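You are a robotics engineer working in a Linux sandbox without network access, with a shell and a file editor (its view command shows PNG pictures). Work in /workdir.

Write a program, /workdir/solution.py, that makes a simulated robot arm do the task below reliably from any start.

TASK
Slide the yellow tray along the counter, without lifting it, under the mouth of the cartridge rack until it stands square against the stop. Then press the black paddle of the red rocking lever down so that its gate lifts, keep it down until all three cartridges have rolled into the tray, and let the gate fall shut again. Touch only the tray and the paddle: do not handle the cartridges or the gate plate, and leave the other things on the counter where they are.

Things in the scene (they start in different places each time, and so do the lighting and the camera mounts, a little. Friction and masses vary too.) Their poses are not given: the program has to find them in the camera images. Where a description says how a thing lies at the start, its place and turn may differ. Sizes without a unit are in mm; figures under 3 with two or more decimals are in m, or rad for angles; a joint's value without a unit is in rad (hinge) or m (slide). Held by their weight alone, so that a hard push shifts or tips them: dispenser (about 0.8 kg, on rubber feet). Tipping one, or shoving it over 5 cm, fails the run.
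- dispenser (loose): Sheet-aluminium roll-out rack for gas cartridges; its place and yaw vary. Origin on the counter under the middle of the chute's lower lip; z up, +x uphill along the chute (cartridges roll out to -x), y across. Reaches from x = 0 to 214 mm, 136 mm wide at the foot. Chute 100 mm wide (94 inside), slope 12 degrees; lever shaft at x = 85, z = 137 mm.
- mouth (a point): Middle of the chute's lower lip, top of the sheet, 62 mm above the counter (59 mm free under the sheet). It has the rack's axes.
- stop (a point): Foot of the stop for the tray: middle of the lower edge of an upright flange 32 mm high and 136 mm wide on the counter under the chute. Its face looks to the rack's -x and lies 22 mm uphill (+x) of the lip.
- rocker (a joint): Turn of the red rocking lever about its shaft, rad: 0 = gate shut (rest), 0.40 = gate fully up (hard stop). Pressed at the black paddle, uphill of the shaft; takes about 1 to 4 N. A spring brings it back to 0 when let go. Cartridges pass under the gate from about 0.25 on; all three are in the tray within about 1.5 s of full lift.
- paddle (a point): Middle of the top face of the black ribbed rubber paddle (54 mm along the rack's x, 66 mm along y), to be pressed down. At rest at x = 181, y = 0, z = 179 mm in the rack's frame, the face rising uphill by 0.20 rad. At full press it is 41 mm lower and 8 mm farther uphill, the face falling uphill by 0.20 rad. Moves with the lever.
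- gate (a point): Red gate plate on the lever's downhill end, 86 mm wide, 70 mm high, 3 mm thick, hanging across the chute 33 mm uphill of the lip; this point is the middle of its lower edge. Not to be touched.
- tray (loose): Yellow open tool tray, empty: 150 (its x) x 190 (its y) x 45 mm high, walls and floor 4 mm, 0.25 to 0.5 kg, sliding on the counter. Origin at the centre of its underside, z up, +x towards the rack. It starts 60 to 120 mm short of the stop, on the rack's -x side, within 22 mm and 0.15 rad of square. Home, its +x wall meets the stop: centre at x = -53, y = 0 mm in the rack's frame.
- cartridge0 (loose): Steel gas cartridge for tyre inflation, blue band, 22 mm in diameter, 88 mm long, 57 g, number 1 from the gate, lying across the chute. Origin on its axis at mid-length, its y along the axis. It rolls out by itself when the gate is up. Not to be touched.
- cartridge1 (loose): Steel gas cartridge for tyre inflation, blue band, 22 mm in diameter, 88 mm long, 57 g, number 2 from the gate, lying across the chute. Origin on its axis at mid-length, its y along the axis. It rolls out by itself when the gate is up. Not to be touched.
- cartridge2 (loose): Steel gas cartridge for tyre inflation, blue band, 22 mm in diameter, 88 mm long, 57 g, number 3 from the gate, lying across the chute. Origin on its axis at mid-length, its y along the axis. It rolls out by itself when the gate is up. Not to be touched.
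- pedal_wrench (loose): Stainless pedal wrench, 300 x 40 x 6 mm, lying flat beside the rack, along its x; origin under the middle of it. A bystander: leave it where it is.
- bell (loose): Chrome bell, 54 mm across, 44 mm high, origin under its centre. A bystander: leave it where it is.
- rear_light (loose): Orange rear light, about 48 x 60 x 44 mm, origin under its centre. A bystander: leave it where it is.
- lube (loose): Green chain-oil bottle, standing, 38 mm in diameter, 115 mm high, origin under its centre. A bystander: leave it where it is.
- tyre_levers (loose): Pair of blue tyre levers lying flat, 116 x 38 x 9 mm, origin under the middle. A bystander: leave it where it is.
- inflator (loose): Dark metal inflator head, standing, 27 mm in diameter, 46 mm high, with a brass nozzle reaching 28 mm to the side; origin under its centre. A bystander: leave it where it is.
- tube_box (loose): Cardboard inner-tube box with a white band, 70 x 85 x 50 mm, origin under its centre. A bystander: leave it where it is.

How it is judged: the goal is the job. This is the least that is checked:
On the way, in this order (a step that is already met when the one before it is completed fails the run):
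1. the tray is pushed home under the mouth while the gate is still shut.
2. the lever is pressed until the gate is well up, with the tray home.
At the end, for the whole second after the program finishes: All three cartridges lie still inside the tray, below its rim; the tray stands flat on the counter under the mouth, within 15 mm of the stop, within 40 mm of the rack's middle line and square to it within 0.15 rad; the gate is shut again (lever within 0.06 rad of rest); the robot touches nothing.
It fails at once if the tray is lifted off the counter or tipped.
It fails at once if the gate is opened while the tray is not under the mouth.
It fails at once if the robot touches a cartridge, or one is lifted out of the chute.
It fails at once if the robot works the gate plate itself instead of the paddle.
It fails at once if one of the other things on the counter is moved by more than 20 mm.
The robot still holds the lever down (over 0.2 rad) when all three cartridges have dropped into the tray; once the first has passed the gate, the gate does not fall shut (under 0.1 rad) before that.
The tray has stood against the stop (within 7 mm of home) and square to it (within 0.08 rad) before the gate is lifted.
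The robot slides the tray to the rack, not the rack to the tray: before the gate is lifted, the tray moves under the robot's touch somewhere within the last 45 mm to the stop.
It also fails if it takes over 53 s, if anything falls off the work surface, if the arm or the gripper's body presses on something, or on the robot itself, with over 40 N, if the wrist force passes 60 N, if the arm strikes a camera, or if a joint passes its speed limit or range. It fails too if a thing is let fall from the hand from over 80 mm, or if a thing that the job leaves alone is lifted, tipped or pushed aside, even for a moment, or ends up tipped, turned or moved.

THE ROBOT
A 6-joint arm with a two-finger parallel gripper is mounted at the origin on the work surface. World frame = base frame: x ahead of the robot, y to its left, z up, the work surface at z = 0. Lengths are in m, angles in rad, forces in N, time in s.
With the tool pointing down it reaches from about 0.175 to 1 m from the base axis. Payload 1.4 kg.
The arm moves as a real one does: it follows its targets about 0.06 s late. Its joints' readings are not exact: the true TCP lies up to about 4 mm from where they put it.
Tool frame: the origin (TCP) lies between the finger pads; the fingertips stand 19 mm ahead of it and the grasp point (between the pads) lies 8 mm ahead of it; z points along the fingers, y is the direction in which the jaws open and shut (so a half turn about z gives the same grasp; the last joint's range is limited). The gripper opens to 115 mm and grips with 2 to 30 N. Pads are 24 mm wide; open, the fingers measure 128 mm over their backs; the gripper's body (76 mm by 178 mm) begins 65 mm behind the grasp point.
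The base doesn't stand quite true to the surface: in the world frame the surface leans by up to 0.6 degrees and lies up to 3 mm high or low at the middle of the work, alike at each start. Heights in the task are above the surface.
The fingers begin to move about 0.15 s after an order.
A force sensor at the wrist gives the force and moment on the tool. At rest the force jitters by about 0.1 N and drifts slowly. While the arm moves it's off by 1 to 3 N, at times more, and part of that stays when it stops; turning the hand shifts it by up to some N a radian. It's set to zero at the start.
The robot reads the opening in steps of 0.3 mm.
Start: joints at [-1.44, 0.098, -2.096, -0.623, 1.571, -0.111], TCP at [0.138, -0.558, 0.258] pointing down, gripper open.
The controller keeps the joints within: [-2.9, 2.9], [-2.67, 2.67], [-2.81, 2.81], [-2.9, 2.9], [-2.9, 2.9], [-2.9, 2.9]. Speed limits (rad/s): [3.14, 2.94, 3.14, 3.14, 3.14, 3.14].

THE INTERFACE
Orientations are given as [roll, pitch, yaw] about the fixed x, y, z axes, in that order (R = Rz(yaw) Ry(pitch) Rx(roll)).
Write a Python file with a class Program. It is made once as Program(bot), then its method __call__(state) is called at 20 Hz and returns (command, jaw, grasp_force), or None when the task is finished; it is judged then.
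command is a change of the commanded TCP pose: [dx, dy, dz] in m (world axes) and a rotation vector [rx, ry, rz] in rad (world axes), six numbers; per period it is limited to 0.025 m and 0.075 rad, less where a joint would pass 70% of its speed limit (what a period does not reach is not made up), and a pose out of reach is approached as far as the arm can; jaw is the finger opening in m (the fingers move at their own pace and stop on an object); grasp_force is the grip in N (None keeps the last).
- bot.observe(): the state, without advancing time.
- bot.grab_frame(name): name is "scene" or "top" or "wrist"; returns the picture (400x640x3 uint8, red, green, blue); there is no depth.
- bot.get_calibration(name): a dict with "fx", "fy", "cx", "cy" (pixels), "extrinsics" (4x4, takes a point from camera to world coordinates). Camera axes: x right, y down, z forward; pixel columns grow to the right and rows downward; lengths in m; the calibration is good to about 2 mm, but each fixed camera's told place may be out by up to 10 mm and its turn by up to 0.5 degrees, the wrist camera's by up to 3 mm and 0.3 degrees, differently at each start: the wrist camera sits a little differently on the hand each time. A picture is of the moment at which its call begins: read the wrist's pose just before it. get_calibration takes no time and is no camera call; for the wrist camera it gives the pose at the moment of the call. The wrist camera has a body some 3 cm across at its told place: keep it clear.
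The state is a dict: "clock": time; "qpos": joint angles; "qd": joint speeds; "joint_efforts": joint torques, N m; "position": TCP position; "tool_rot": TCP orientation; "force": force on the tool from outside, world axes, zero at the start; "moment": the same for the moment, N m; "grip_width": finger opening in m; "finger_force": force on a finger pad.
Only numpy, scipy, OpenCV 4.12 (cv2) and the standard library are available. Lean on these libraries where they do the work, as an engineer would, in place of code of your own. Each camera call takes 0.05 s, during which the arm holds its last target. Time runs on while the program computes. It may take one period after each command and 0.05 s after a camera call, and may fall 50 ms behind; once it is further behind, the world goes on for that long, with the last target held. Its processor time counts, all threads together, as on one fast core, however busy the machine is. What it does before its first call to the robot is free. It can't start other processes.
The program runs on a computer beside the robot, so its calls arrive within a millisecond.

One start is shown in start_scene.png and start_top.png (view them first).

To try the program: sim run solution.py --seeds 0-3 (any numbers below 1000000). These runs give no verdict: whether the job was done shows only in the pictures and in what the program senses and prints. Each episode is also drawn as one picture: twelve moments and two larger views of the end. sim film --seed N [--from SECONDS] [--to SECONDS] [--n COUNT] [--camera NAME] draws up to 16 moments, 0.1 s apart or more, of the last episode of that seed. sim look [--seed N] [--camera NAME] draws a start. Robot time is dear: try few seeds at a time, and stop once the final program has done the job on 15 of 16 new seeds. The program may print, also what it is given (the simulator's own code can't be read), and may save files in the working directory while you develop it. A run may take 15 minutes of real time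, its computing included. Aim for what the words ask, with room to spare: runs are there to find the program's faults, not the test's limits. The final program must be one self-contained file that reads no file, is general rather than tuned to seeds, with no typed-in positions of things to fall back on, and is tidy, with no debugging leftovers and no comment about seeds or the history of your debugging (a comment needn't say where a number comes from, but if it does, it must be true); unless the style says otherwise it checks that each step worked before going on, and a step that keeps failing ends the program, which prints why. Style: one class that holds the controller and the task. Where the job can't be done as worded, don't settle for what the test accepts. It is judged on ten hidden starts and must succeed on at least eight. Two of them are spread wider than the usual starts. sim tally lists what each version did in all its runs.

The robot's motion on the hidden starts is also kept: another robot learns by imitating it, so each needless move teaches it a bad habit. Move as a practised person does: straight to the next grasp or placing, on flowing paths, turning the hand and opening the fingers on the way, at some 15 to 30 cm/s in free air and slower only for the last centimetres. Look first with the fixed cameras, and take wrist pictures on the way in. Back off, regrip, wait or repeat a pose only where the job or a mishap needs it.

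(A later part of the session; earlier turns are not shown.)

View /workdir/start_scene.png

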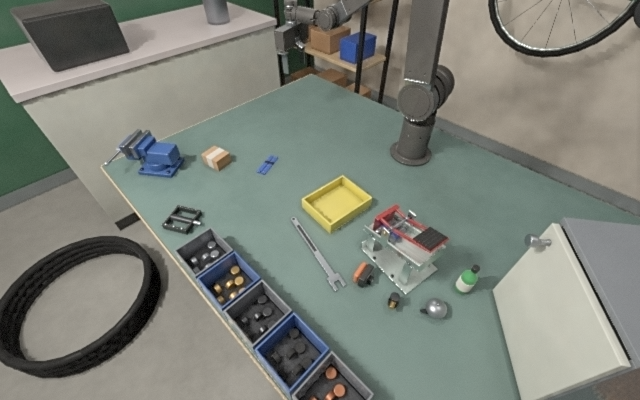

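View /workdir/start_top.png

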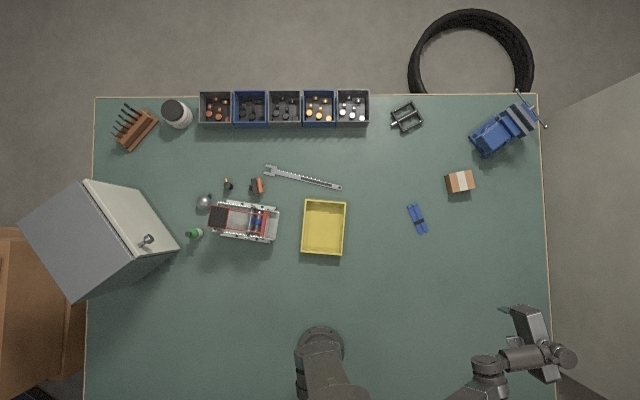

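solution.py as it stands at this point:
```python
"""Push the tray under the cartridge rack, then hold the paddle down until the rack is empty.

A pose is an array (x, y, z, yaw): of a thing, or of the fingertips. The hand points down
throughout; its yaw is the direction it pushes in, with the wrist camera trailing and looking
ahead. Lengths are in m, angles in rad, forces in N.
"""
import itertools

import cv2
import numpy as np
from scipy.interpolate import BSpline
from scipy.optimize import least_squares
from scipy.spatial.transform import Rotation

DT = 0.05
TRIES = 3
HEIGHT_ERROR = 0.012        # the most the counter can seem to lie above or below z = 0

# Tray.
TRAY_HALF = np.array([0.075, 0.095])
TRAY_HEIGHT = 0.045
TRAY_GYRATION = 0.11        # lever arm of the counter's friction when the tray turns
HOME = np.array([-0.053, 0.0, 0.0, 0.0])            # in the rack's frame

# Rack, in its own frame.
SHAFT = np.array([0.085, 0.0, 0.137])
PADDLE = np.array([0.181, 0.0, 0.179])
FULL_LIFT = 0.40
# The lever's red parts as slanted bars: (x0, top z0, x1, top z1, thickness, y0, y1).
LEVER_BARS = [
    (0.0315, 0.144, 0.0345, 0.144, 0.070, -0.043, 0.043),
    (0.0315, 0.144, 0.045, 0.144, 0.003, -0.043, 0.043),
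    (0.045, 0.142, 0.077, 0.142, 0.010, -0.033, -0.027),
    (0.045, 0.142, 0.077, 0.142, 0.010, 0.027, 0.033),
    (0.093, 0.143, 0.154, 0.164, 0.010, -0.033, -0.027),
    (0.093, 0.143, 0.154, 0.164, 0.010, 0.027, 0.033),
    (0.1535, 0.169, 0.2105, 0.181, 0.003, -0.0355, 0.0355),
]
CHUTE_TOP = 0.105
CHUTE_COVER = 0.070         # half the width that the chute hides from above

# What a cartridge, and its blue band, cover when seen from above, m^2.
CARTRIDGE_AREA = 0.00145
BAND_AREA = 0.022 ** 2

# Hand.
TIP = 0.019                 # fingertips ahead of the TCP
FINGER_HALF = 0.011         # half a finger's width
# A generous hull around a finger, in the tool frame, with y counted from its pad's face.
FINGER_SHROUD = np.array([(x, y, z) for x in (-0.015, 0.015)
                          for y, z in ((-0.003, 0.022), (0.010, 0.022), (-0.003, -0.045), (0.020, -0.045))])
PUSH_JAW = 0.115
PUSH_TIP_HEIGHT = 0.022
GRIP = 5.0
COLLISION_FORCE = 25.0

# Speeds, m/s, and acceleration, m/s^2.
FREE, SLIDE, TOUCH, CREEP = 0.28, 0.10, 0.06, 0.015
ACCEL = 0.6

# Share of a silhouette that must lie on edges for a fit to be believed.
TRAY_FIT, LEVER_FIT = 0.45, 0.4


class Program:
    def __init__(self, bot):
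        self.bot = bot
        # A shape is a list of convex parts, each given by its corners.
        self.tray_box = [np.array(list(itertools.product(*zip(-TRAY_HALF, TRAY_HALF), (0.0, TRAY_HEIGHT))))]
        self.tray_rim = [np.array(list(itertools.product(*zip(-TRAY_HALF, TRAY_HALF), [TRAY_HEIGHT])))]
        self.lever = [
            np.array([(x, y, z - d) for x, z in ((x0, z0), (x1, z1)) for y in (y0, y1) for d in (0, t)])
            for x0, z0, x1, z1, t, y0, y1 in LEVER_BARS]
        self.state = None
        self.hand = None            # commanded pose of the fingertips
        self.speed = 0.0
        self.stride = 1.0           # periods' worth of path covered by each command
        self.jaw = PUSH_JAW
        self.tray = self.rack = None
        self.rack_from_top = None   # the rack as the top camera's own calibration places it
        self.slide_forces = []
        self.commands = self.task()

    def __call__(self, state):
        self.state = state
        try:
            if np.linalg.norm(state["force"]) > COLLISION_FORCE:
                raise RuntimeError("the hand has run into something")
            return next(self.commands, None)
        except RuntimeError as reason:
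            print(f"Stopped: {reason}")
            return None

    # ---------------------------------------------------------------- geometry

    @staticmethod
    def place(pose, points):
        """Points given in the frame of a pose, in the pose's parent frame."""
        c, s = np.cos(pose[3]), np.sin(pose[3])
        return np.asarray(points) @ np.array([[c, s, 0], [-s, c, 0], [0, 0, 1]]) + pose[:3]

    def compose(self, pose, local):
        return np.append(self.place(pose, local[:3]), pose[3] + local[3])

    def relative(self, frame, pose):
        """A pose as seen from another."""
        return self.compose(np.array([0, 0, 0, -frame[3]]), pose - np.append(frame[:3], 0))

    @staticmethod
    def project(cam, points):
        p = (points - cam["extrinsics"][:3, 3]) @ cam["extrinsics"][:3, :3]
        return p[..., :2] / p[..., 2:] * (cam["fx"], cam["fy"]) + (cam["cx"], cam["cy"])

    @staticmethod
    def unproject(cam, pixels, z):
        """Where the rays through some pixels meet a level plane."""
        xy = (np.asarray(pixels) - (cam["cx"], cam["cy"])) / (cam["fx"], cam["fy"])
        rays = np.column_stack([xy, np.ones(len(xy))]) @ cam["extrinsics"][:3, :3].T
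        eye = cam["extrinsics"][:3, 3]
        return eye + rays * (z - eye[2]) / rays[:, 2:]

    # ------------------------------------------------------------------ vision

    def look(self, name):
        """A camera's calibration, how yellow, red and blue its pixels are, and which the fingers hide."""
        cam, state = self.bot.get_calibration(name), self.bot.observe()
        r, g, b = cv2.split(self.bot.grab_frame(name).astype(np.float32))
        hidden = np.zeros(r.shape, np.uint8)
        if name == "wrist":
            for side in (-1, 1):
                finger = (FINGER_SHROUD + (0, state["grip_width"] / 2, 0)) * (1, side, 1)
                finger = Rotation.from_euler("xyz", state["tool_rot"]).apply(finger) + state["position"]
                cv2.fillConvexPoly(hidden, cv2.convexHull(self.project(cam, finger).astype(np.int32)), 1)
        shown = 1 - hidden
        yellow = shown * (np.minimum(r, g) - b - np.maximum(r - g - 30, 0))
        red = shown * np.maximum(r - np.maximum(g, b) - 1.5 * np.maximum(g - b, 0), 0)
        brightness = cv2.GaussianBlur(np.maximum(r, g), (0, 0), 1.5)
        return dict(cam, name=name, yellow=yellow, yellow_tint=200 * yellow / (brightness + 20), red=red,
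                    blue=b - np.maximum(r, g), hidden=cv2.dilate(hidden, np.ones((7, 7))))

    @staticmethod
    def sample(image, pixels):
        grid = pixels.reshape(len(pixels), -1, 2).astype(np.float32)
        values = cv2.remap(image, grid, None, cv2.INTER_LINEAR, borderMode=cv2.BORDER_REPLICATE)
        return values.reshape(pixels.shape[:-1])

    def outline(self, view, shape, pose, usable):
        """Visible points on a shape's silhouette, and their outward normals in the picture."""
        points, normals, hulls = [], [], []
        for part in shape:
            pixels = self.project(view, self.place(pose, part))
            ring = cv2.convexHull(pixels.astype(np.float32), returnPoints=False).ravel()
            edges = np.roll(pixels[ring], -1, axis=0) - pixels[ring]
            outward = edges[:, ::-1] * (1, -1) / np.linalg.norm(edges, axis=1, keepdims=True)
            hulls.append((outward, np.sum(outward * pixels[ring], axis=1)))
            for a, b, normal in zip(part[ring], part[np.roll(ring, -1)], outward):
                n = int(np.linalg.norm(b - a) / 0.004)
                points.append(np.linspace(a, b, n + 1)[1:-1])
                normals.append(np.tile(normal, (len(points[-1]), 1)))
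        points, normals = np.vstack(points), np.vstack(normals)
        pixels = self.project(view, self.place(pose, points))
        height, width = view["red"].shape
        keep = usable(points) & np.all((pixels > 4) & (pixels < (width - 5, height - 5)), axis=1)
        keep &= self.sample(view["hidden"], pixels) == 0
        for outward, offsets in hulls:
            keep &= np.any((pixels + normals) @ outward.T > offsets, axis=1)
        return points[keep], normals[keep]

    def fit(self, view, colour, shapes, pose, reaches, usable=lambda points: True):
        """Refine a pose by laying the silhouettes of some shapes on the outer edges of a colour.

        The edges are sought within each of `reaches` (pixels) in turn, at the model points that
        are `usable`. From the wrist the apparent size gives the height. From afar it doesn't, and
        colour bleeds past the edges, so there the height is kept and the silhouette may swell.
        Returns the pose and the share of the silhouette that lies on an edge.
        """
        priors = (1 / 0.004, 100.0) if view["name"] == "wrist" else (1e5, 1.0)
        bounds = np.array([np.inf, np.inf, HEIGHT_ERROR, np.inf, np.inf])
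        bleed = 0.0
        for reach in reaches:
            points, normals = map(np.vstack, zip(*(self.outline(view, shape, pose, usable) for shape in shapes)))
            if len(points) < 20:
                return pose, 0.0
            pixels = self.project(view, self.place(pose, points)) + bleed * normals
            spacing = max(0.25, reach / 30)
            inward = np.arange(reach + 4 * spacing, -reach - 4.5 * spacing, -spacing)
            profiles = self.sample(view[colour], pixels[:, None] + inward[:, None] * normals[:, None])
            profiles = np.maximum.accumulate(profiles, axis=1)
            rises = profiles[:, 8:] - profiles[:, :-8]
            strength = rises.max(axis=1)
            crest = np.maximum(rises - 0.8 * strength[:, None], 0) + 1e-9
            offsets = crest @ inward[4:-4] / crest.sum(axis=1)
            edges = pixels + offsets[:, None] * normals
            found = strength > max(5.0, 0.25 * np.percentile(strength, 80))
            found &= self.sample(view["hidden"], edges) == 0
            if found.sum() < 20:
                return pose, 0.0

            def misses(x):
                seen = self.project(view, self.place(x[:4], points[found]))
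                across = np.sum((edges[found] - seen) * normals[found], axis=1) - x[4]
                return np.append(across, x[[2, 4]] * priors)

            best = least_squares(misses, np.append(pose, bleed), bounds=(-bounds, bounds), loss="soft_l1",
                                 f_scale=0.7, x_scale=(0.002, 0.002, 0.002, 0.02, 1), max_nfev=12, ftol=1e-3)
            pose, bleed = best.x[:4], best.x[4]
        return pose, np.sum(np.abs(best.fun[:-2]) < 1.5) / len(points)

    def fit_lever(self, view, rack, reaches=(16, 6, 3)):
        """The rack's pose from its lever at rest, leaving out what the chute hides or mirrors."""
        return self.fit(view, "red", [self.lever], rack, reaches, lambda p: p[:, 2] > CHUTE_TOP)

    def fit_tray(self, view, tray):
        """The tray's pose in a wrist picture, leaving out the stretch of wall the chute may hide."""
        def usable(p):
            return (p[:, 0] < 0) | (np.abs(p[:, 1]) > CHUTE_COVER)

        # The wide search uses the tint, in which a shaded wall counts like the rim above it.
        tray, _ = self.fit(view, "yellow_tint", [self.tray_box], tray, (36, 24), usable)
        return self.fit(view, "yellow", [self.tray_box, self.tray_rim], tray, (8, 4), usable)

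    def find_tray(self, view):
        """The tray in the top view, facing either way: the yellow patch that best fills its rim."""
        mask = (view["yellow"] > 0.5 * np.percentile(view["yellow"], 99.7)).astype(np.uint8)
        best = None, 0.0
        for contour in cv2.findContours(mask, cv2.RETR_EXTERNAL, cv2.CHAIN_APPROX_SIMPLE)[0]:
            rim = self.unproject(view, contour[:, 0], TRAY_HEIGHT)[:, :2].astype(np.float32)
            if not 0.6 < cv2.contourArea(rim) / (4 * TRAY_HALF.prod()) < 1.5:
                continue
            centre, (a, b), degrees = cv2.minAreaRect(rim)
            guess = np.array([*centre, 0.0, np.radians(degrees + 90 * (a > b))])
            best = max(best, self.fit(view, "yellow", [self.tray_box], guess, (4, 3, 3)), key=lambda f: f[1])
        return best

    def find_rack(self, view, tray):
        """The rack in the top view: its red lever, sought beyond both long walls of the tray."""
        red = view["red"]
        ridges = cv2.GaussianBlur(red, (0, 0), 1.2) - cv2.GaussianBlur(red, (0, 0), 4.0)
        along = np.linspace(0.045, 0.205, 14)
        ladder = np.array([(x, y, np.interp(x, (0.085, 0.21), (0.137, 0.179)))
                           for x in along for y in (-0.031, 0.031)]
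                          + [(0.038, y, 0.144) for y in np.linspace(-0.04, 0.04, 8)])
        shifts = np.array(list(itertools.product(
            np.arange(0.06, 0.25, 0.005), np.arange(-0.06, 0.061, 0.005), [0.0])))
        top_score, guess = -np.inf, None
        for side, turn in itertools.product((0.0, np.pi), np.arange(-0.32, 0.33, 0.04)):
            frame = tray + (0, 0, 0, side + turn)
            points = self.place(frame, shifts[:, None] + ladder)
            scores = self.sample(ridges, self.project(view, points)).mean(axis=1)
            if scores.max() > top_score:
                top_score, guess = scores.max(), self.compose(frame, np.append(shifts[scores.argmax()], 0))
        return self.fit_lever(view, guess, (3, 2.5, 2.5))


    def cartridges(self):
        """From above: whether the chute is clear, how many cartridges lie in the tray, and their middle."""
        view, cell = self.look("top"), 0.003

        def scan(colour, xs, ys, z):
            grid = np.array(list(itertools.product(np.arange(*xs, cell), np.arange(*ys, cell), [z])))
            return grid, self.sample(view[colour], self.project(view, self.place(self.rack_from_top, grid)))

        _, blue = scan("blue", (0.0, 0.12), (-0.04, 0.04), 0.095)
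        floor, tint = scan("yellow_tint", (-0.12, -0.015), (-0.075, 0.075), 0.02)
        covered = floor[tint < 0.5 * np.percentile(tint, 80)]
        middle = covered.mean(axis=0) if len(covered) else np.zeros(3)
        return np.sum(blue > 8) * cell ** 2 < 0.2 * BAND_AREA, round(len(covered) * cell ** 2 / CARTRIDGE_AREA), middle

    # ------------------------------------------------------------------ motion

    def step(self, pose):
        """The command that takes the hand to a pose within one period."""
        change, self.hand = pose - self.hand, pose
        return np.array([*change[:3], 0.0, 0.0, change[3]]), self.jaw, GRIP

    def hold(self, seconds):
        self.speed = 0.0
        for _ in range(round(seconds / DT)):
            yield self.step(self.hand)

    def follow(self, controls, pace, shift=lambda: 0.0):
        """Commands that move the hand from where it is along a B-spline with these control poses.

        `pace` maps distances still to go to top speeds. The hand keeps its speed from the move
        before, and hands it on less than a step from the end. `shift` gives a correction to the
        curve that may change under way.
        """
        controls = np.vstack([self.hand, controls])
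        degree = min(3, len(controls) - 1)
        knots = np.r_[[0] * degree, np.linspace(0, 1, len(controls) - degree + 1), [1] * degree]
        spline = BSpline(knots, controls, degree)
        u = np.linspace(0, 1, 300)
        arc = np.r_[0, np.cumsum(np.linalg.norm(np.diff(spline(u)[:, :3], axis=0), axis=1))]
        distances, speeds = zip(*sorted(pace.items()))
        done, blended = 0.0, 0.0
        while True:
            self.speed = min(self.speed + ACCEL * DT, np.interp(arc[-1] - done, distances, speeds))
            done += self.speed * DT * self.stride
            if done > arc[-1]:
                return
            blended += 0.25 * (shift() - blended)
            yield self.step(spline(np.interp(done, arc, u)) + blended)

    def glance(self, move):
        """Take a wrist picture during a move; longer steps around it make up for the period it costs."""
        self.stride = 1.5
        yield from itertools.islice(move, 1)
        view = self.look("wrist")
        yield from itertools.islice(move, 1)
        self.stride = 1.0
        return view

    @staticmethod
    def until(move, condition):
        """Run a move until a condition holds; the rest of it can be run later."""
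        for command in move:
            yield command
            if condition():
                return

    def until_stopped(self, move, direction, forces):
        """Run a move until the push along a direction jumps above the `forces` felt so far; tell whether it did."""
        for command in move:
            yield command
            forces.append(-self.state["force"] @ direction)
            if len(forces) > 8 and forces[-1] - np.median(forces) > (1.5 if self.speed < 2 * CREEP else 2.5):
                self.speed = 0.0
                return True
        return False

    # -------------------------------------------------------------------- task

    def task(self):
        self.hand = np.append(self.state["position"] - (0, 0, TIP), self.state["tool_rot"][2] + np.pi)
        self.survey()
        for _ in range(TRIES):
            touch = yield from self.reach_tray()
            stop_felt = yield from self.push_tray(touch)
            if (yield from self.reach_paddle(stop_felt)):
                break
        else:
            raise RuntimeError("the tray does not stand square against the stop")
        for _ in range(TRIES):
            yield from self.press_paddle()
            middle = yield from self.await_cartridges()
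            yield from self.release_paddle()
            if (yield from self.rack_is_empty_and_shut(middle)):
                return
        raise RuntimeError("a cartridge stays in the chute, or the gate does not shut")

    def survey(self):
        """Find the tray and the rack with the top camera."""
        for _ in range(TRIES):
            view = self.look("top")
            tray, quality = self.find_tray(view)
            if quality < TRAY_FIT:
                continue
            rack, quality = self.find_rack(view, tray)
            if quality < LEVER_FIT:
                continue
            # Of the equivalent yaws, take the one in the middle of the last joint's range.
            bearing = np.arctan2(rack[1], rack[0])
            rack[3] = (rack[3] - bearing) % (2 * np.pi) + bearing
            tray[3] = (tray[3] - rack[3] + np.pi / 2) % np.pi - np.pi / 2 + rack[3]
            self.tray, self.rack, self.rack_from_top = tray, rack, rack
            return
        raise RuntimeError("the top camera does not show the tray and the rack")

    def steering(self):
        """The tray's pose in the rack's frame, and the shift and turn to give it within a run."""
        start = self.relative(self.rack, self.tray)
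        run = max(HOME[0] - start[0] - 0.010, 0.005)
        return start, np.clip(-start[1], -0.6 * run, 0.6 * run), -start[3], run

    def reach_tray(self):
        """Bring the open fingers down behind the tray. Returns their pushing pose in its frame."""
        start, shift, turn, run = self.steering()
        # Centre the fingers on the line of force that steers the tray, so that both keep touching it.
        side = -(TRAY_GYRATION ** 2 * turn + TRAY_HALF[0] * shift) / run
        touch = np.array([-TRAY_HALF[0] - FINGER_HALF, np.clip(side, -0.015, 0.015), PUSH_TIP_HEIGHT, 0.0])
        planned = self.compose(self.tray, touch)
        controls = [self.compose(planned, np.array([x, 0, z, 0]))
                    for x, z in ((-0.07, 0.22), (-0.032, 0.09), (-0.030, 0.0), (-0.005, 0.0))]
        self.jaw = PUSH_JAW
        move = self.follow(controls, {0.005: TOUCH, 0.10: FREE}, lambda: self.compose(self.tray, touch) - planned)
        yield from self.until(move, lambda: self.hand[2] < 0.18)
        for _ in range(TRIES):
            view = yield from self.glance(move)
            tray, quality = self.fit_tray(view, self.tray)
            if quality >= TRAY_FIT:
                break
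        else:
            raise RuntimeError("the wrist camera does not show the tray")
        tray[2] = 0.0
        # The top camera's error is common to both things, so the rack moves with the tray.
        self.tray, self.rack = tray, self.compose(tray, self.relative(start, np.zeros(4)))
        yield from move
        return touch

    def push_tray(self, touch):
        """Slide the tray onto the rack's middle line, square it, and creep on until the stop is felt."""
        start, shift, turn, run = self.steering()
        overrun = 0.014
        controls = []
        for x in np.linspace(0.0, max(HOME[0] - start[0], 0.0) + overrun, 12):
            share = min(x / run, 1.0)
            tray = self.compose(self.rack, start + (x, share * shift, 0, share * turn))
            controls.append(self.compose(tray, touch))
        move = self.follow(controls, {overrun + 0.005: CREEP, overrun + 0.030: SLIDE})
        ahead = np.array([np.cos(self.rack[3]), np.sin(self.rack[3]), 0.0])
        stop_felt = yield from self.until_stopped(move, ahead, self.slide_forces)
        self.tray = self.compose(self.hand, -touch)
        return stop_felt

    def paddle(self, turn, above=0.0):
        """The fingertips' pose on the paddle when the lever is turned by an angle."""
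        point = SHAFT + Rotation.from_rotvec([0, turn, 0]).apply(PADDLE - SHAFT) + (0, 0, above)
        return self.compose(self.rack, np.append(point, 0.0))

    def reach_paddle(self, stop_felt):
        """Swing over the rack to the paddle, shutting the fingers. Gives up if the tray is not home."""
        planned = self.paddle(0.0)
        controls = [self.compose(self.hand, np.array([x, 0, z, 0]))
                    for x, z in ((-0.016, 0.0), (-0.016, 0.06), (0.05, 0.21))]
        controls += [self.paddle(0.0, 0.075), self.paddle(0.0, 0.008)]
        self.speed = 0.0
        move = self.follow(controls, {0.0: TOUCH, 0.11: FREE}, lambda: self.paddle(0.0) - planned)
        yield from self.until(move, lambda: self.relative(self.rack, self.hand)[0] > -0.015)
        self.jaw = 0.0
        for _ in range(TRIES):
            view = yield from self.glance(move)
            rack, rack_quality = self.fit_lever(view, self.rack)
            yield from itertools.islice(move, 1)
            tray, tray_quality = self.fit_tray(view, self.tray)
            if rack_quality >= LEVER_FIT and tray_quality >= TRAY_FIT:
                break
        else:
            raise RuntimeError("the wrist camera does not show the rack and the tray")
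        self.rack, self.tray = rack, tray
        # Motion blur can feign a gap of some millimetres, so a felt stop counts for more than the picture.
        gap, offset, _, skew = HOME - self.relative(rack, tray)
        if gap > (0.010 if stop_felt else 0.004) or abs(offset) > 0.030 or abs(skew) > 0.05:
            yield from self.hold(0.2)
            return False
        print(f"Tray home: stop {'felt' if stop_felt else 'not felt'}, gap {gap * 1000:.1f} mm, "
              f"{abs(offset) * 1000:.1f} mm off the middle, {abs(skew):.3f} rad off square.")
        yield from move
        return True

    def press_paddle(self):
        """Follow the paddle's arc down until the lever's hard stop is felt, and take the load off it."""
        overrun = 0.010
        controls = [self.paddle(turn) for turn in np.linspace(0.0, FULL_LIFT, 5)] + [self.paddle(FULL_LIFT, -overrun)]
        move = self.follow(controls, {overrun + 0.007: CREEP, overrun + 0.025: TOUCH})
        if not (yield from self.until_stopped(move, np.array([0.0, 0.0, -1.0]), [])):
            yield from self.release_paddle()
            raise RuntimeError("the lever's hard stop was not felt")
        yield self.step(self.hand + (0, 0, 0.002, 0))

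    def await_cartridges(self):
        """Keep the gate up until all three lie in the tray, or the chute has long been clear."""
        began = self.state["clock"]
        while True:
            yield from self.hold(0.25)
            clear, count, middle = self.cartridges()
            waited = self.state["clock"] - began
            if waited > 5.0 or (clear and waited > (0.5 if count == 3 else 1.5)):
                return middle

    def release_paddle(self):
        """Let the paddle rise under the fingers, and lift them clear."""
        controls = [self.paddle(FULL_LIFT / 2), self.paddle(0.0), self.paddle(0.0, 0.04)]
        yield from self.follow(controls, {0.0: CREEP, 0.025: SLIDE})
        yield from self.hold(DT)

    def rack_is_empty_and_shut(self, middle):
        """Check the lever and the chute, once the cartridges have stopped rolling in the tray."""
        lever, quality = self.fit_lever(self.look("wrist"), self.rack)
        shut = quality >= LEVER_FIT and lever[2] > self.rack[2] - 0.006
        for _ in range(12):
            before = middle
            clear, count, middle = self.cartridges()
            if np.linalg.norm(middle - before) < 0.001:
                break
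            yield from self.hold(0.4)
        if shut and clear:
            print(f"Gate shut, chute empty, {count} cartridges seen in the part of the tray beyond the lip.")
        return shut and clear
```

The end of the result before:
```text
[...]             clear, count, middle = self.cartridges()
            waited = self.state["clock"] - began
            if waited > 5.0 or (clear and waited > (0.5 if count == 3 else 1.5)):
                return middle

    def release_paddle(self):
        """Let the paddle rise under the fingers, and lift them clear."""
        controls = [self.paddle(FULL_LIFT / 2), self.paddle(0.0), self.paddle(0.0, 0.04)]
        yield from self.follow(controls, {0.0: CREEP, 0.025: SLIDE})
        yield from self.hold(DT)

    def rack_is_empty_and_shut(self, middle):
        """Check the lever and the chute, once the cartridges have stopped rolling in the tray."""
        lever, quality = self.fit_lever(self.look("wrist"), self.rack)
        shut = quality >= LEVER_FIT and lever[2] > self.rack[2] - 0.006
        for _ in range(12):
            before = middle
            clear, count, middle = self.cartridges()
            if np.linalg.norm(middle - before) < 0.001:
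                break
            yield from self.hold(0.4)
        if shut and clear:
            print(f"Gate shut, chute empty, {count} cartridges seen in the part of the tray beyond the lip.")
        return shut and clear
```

```bash
cd /workdir; python3 - <<'E'
s=open('solution.py').read()
def rep(a,b):
    global s
    assert s.count(a)==1,a
    s=s.replace(a,b)
rep("import itertools\n","import itertools\nfrom collections import deque\n")
rep("2.5))\n\n\n","2.5))\n\n")
rep('''        if not (yield from self.until_stopped(move, np.array([0.0, 0.0, -1.0]), [])):''','''        recent = deque(maxlen=10)       # short, so that the spring's slow rise is not taken for the stop
        if not (yield from self.until_stopped(move, np.array([0.0, 0.0, -1.0]), recent)):''')
rep("(-0.032, 0.09), (-0.030, 0.0)","(-0.025, 0.09), (-0.023, 0.0)")
rep("0.0, 0.0])            # in the rack's frame","0.0, 0.0])    # in the rack's frame")
open('solution.py','w').write(s)
E
sim run solution.py --seeds 200-207
```

```text
seed 200: ran (11.76 s, 0.21 s of it while the program computed)
  peaks (forces smoothed over 0.04 s; joint_speed as a share of its limit): {'wrist_N': 8.78, 'joint_speed': 0.29}
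  printed:
    Tray home: stop felt, gap 2.5 mm, 0.6 mm off the middle, 0.009 rad off square.
    Gate shut, chute empty, 3 cartridges seen in the part of the tray beyond the lip.
seed 201: ran (11.6 s, 0.15 s of it while the program computed)
  peaks (forces smoothed over 0.04 s; joint_speed as a share of its limit): {'wrist_N': 8.58, 'joint_speed': 0.27}
  printed:
    Tray home: stop felt, gap 1.5 mm, 4.3 mm off the middle, 0.012 rad off square.
    Gate shut, chute empty, 3 cartridges seen in the part of the tray beyond the lip.
seed 202: ran (11.6 s, 0.1 s of it while the program computed)
  peaks (forces smoothed over 0.04 s; joint_speed as a share of its limit): {'wrist_N': 8.09, 'joint_speed': 0.24}
  printed:
    Tray home: stop felt, gap -0.0 mm, 0.4 mm off the middle, 0.003 rad off square.
    Gate shut, chute empty, 3 cartridges seen in the part of the tray beyond the lip.
seed 203: ran (11.37 s, 0.12 s of it while the program computed)
  peaks (forces smoothed over 0.04 s; joint_speed as a share of its limit): {'wrist_N': 5.86, 'joint_speed': 0.29}
  printed:
    Tray home: stop felt, gap 0.9 mm, 1.5 mm off the middle, 0.002 rad off square.
    Gate shut, chute empty, 3 cartridges seen in the part of the tray beyond the lip.
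seed 204: ran (11.6 s)
  peaks (forces smoothed over 0.04 s; joint_speed as a share of its limit): {'wrist_N': 8.16, 'joint_speed': 0.34}
  printed:
    Tray home: stop felt, gap 0.5 mm, 0.2 mm off the middle, 0.003 rad off square.
    Gate shut, chute empty, 3 cartridges seen in the part of the tray beyond the lip.
seed 205: ran (11.94 s, 0.14 s of it while the program computed)
  peaks (forces smoothed over 0.04 s; joint_speed as a share of its limit): {'wrist_N': 8.74, 'joint_speed': 0.3}
  printed:
    Tray home: stop felt, gap 0.7 mm, 1.4 mm off the middle, 0.002 rad off square.
    Gate shut, chute empty, 3 cartridges seen in the part of the tray beyond the lip.
seed 206: ran (11.5 s)
  peaks (forces smoothed over 0.04 s; joint_speed as a share of its limit): {'wrist_N': 6.84, 'joint_speed': 0.27}
  printed:
    Tray home: stop felt, gap 2.0 mm, 1.1 mm off the middle, 0.005 rad off square.
    Gate shut, chute empty, 3 cartridges seen in the part of the tray beyond the lip.
seed 207: ran (11.74 s, 0.09 s of it while the program computed)
  peaks (forces smoothed over 0.04 s; joint_speed as a share of its limit): {'wrist_N': 7.86, 'joint_speed': 0.27}
  printed:
    Tray home: stop felt, gap 0.5 mm, 1.7 mm off the middle, 0.002 rad off square.
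    Gate shut, chute empty, 3 cartridges seen in the part of the tray beyond the lip.
seed 200 drawn, picture: /workdir/pics/film_37_200.png
seed 201 drawn, picture: /workdir/pics/film_37_201.png
seed 202 drawn, picture: /workdir/pics/film_37_202.png
seed 203 drawn, picture: /workdir/pics/film_37_203.png
seed 204 drawn, picture: /workdir/pics/film_37_204.png
seed 205 drawn, picture: /workdir/pics/film_37_205.png
seed 206 drawn, picture: /workdir/pics/film_37_206.png
seed 207 drawn, picture: /workdir/pics/film_37_207.png
8 run
```

```bash
cd /workdir; sim run solution.py --seeds 208-215; cat > fin.py <<'E'
import cv2,glob,numpy as np
for name,seeds in (('m.png',range(200,208)),('m2.png',range(208,216))):
    R=[]
    for s in seeds:
        im=cv2.imread(glob.glob(f'pics/film_*_{s}.png')[0])
        t=cv2.resize(im[790:1010,740:1080],None,fx=2,fy=2,interpolation=cv2.INTER_CUBIC)
        R.append(cv2.putText(t,str(s),(5,25),0,.8,(0,255,255),2))
    cv2.imwrite(name,np.vstack([np.hstack(R[i:i+2]) for i in range(0,8,2)]))
E
python3 fin.py; sim film --seed 201 --from 2.4 --to 5.4 --n 16 --camera scene
```

View /workdir/m.png

View /workdir/m2.png

```text
seed 208: ran (11.92 s, 0.28 s of it while the program computed)
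  peaks (forces smoothed over 0.04 s; joint_speed as a share of its limit): {'wrist_N': 6.14, 'joint_speed': 0.32}
  printed:
    Tray home: stop felt, gap 0.6 mm, 1.6 mm off the middle, 0.003 rad off square.
    Gate shut, chute empty, 3 cartridges seen in the part of the tray beyond the lip.
seed 209: ran (12.42 s, 0.12 s of it while the program computed)
  peaks (forces smoothed over 0.04 s; joint_speed as a share of its limit): {'wrist_N': 8.28, 'joint_speed': 0.24}
  printed:
    Tray home: stop felt, gap 1.0 mm, 0.9 mm off the middle, 0.012 rad off square.
    Gate shut, chute empty, 3 cartridges seen in the part of the tray beyond the lip.
seed 210: ran (11.3 s, 0.3 s of it while the program computed)
  peaks (forces smoothed over 0.04 s; joint_speed as a share of its limit): {'wrist_N': 8.1, 'joint_speed': 0.31}
  printed:
    Tray home: stop felt, gap 2.9 mm, 2.4 mm off the middle, 0.004 rad off square.
    Gate shut, chute empty, 3 cartridges seen in the part of the tray beyond the lip.
seed 211: ran (11.22 s, 0.37 s of it while the program computed)
  peaks (forces smoothed over 0.04 s; joint_speed as a share of its limit): {'wrist_N': 7.76, 'joint_speed': 0.3}
  printed:
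    Tray home: stop felt, gap 1.2 mm, 0.5 mm off the middle, 0.007 rad off square.
    Gate shut, chute empty, 3 cartridges seen in the part of the tray beyond the lip.
seed 212: ran (11.41 s, 0.06 s of it while the program computed)
  peaks (forces smoothed over 0.04 s; joint_speed as a share of its limit): {'wrist_N': 5.85, 'joint_speed': 0.27}
  printed:
    Tray home: stop felt, gap 3.2 mm, 2.0 mm off the middle, 0.002 rad off square.
    Gate shut, chute empty, 3 cartridges seen in the part of the tray beyond the lip.
seed 213: ran (12.26 s, 0.26 s of it while the program computed)
  peaks (forces smoothed over 0.04 s; joint_speed as a share of its limit): {'wrist_N': 6.37, 'joint_speed': 0.27}
  printed:
    Tray home: stop felt, gap 0.2 mm, 2.1 mm off the middle, 0.001 rad off square.
    Gate shut, chute empty, 3 cartridges seen in the part of the tray beyond the lip.
seed 214: ran (11.75 s, 0.35 s of it while the program computed)
  peaks (forces smoothed over 0.04 s; joint_speed as a share of its limit): {'wrist_N': 7.95, 'joint_speed': 0.31}
  printed:
    Tray home: stop felt, gap 0.9 mm, 2.4 mm off the middle, 0.015 rad off square.
    Gate shut, chute empty, 3 cartridges seen in the part of the tray beyond the lip.
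seed 215: ran (11.75 s, 0.2 s of it while the program computed)
  peaks (forces smoothed over 0.04 s; joint_speed as a share of its limit): {'wrist_N': 8.43, 'joint_speed': 0.23}
  printed:
    Tray home: stop felt, gap 0.2 mm, 0.7 mm off the middle, 0.001 rad off square.
    Gate shut, chute empty, 3 cartridges seen in the part of the tray beyond the lip.
seed 208 drawn, picture: /workdir/pics/film_45_208.png
seed 209 drawn, picture: /workdir/pics/film_45_209.png
seed 210 drawn, picture: /workdir/pics/film_45_210.png
seed 211 drawn, picture: /workdir/pics/film_45_211.png
seed 212 drawn, picture: /workdir/pics/film_45_212.png
seed 213 drawn, picture: /workdir/pics/film_45_213.png
seed 214 drawn, picture: /workdir/pics/film_45_214.png
seed 215 drawn, picture: /workdir/pics/film_45_215.png
8 run
picture: /workdir/pics/part_0_201.png
```

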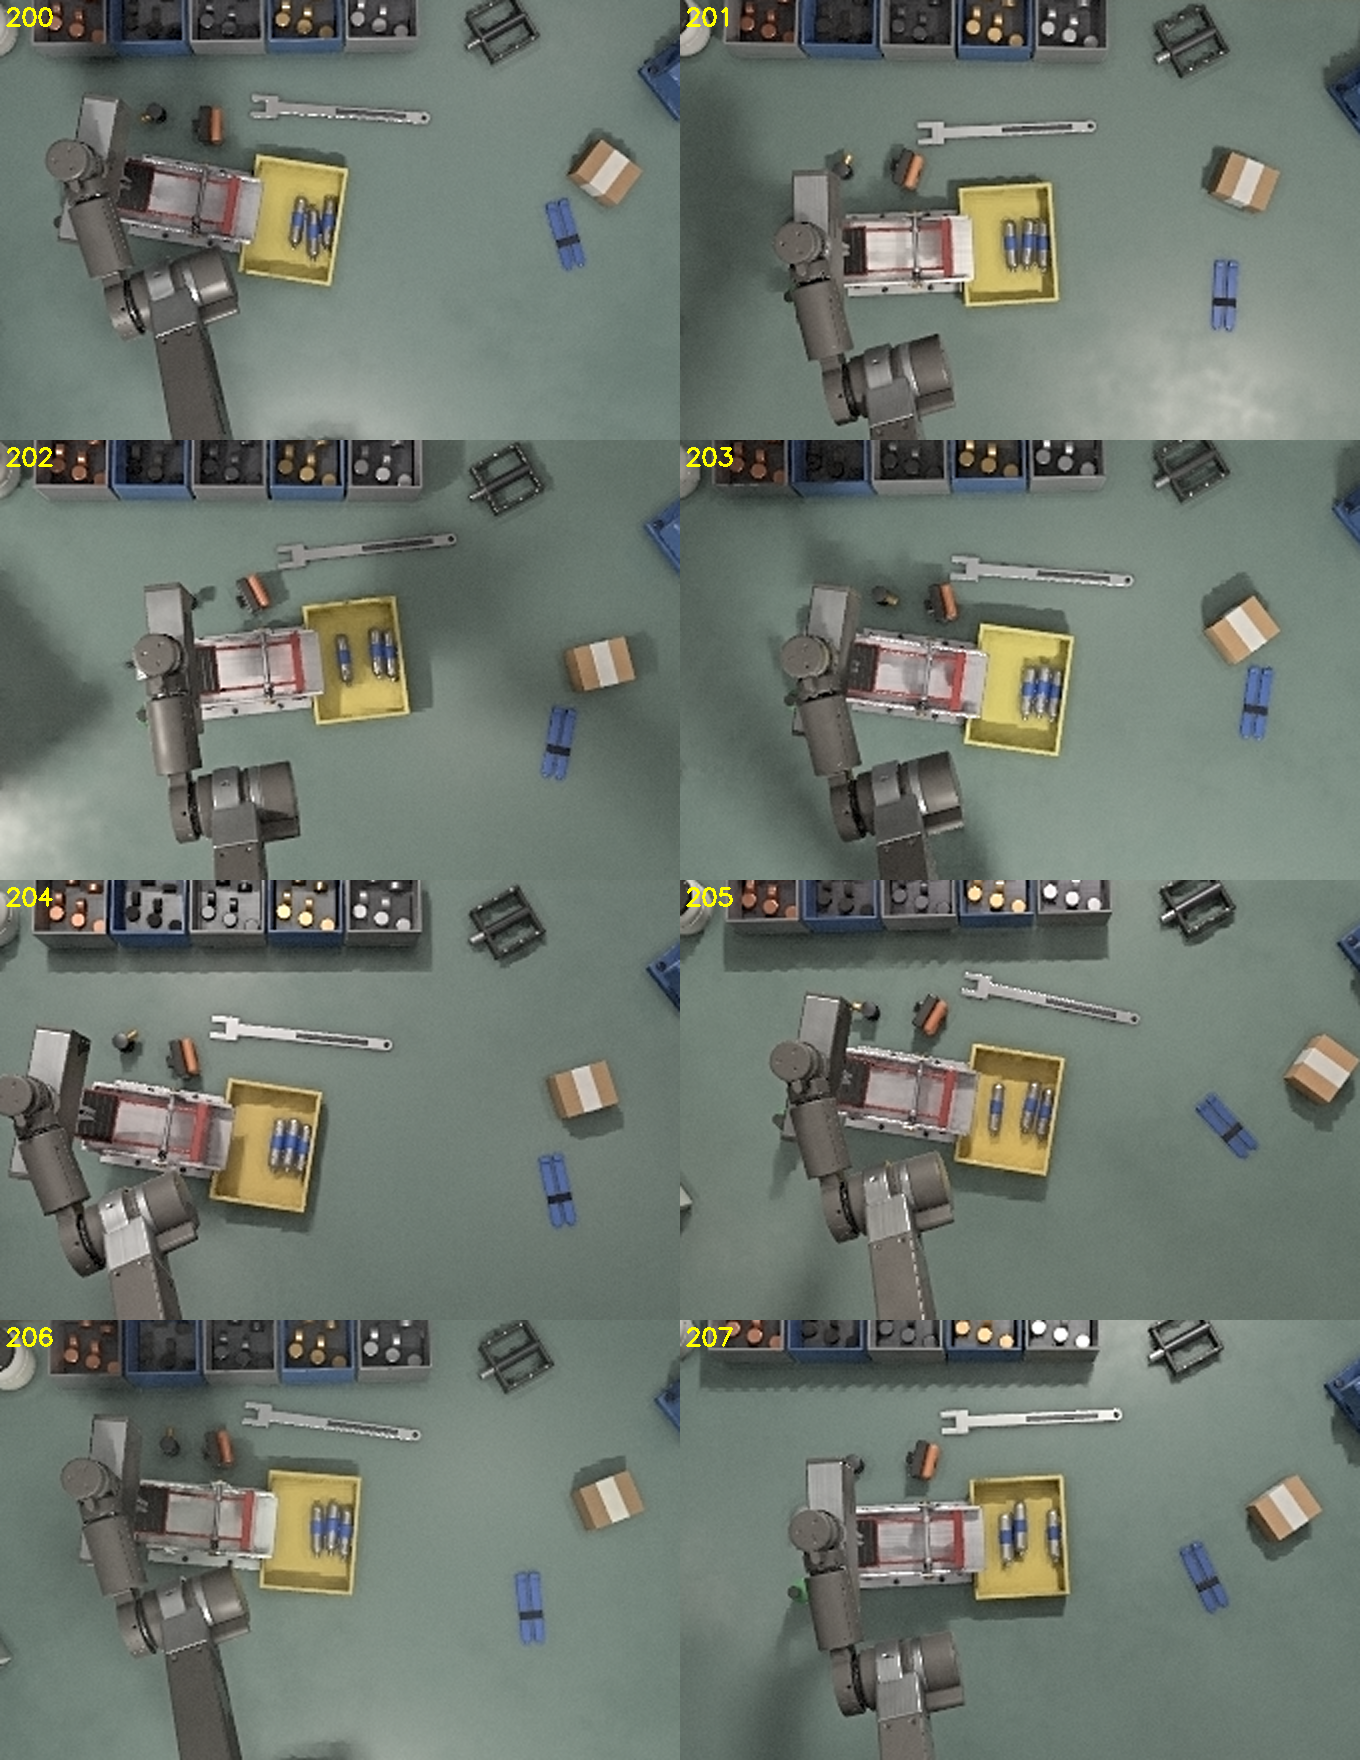

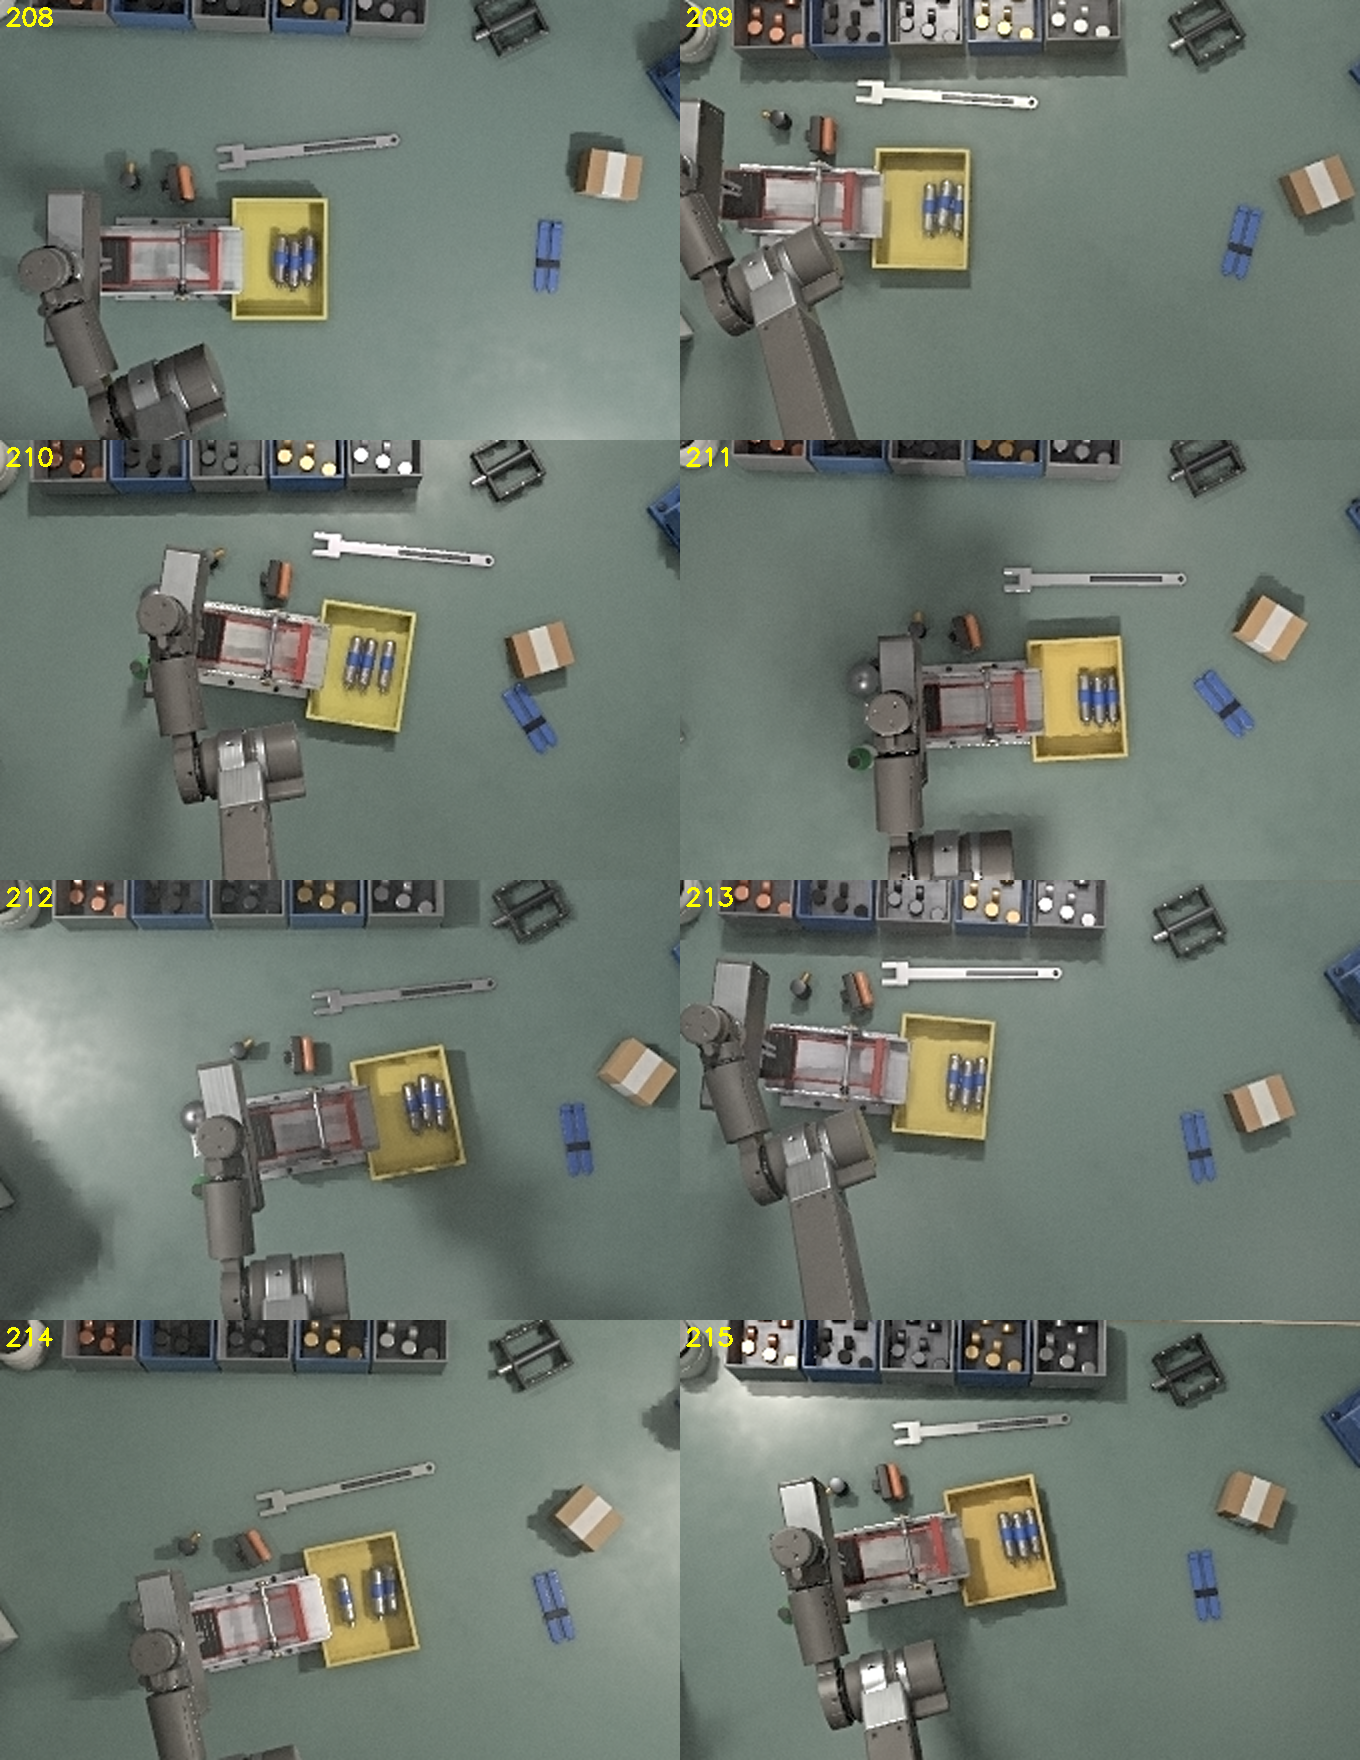

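```bash
cd /workdir; python3 - <<'E'
import cv2,glob,numpy as np
R=[]
for s in range(200,216):
    im=cv2.imread(glob.glob(f'pics/film_*_{s}.png')[0])
    a,b=im[0:225,0:300],im[450:675,900:1200]
    d=(cv2.absdiff(a,b).astype(int)*3+a//4).clip(0,255).astype('u1')
    R.append(cv2.resize(d[60:210,50:260],None,fx=2,fy=2))
cv2.imwrite('m.png',np.vstack([np.hstack(R[i:i+4]) for i in range(0,16,4)]))
E
sim tally; rm -rf dev.py probe*.py tri.py v[2-5].py __pycache__
```

View /workdir/m.png

View /workdir/pics/part_0_201.png

```text
version 1, probe0.py: 1 runs, on seeds 0; peak wrist force 0 N, highest fall 0 mm, largest shift of a thing to be left alone 0 mm
version 2, probe1.py: 1 runs, on seeds 0; peak wrist force 1 N, highest fall 0 mm, largest shift of a thing to be left alone 0 mm
version 3, probe0.py: 10 runs, on seeds 0-9; peak wrist force 0 N, highest fall 0 mm, largest shift of a thing to be left alone 0 mm
version 4, dev.py: 1 runs, on seeds 0; peak wrist force 12 N, highest fall 43 mm, largest shift of a thing to be left alone 0 mm
version 5, dev.py: 4 runs, on seeds 4-7; peak wrist force 73 N, highest fall 43 mm, largest shift of a thing to be left alone 0 mm
version 6, dev.py: 4 runs, on seeds 4-7; peak wrist force 9 N, highest fall 39 mm, largest shift of a thing to be left alone 0 mm
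version 7, dev.py: 8 runs, on seeds 100-107; peak wrist force 9 N, highest fall 41 mm, largest shift of a thing to be left alone 0 mm
version 8, solution.py as it stands: 16 runs, on seeds 200-215; peak wrist force 9 N, highest fall 43 mm, largest shift of a thing to be left alone 0 mm
```

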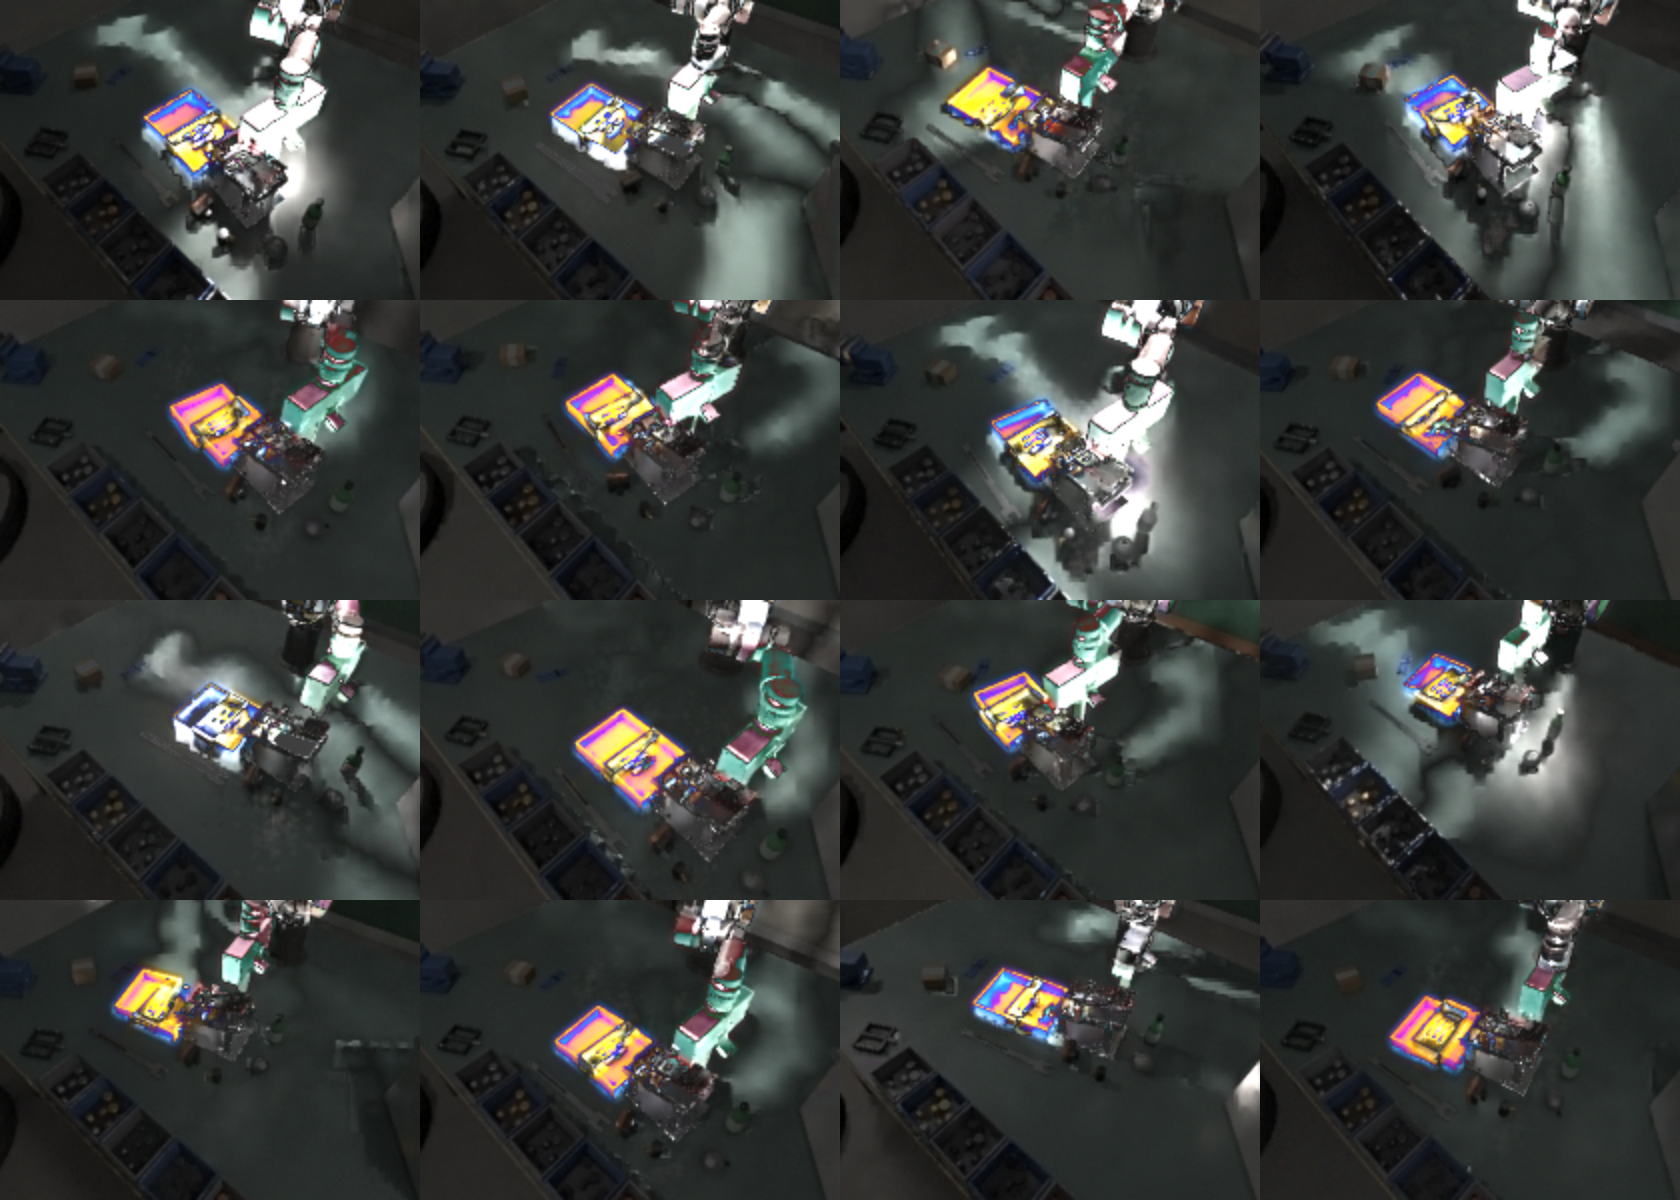

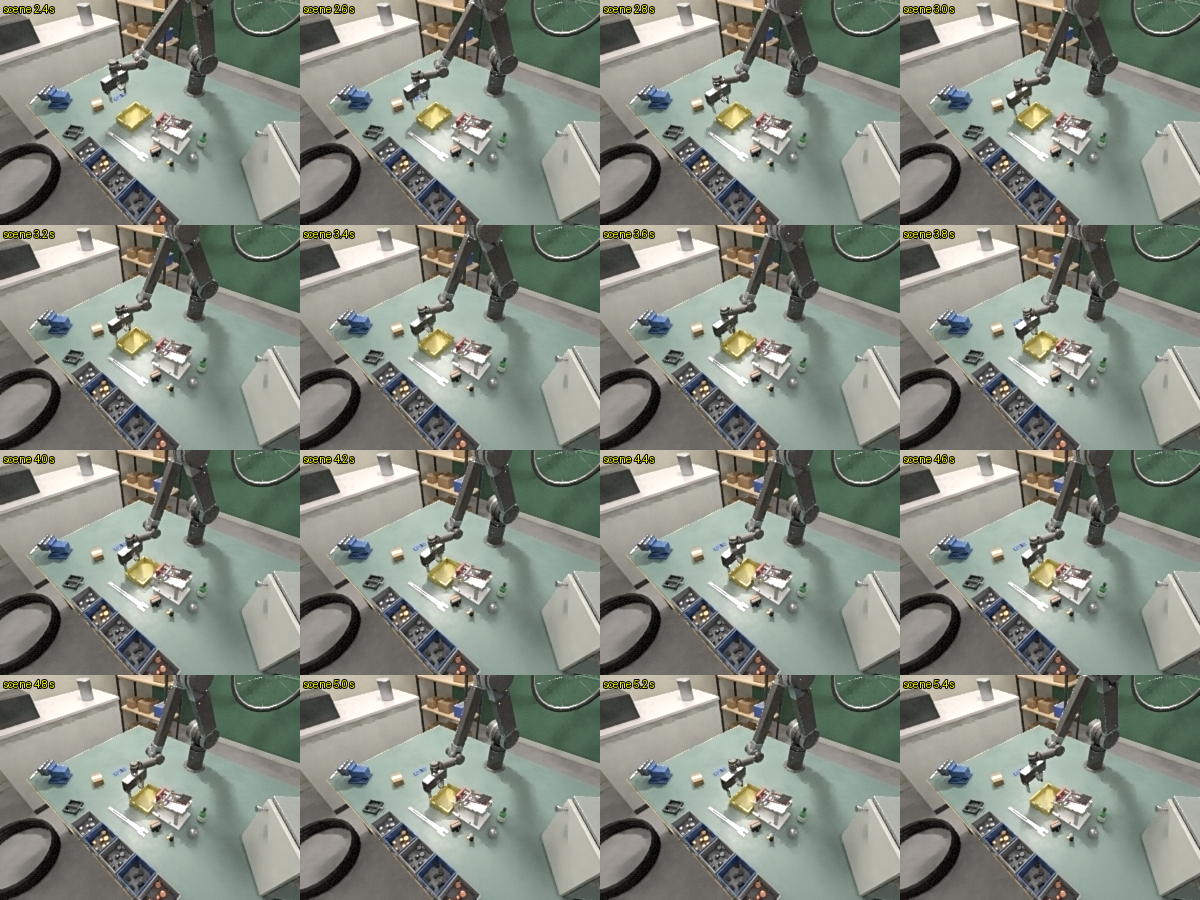

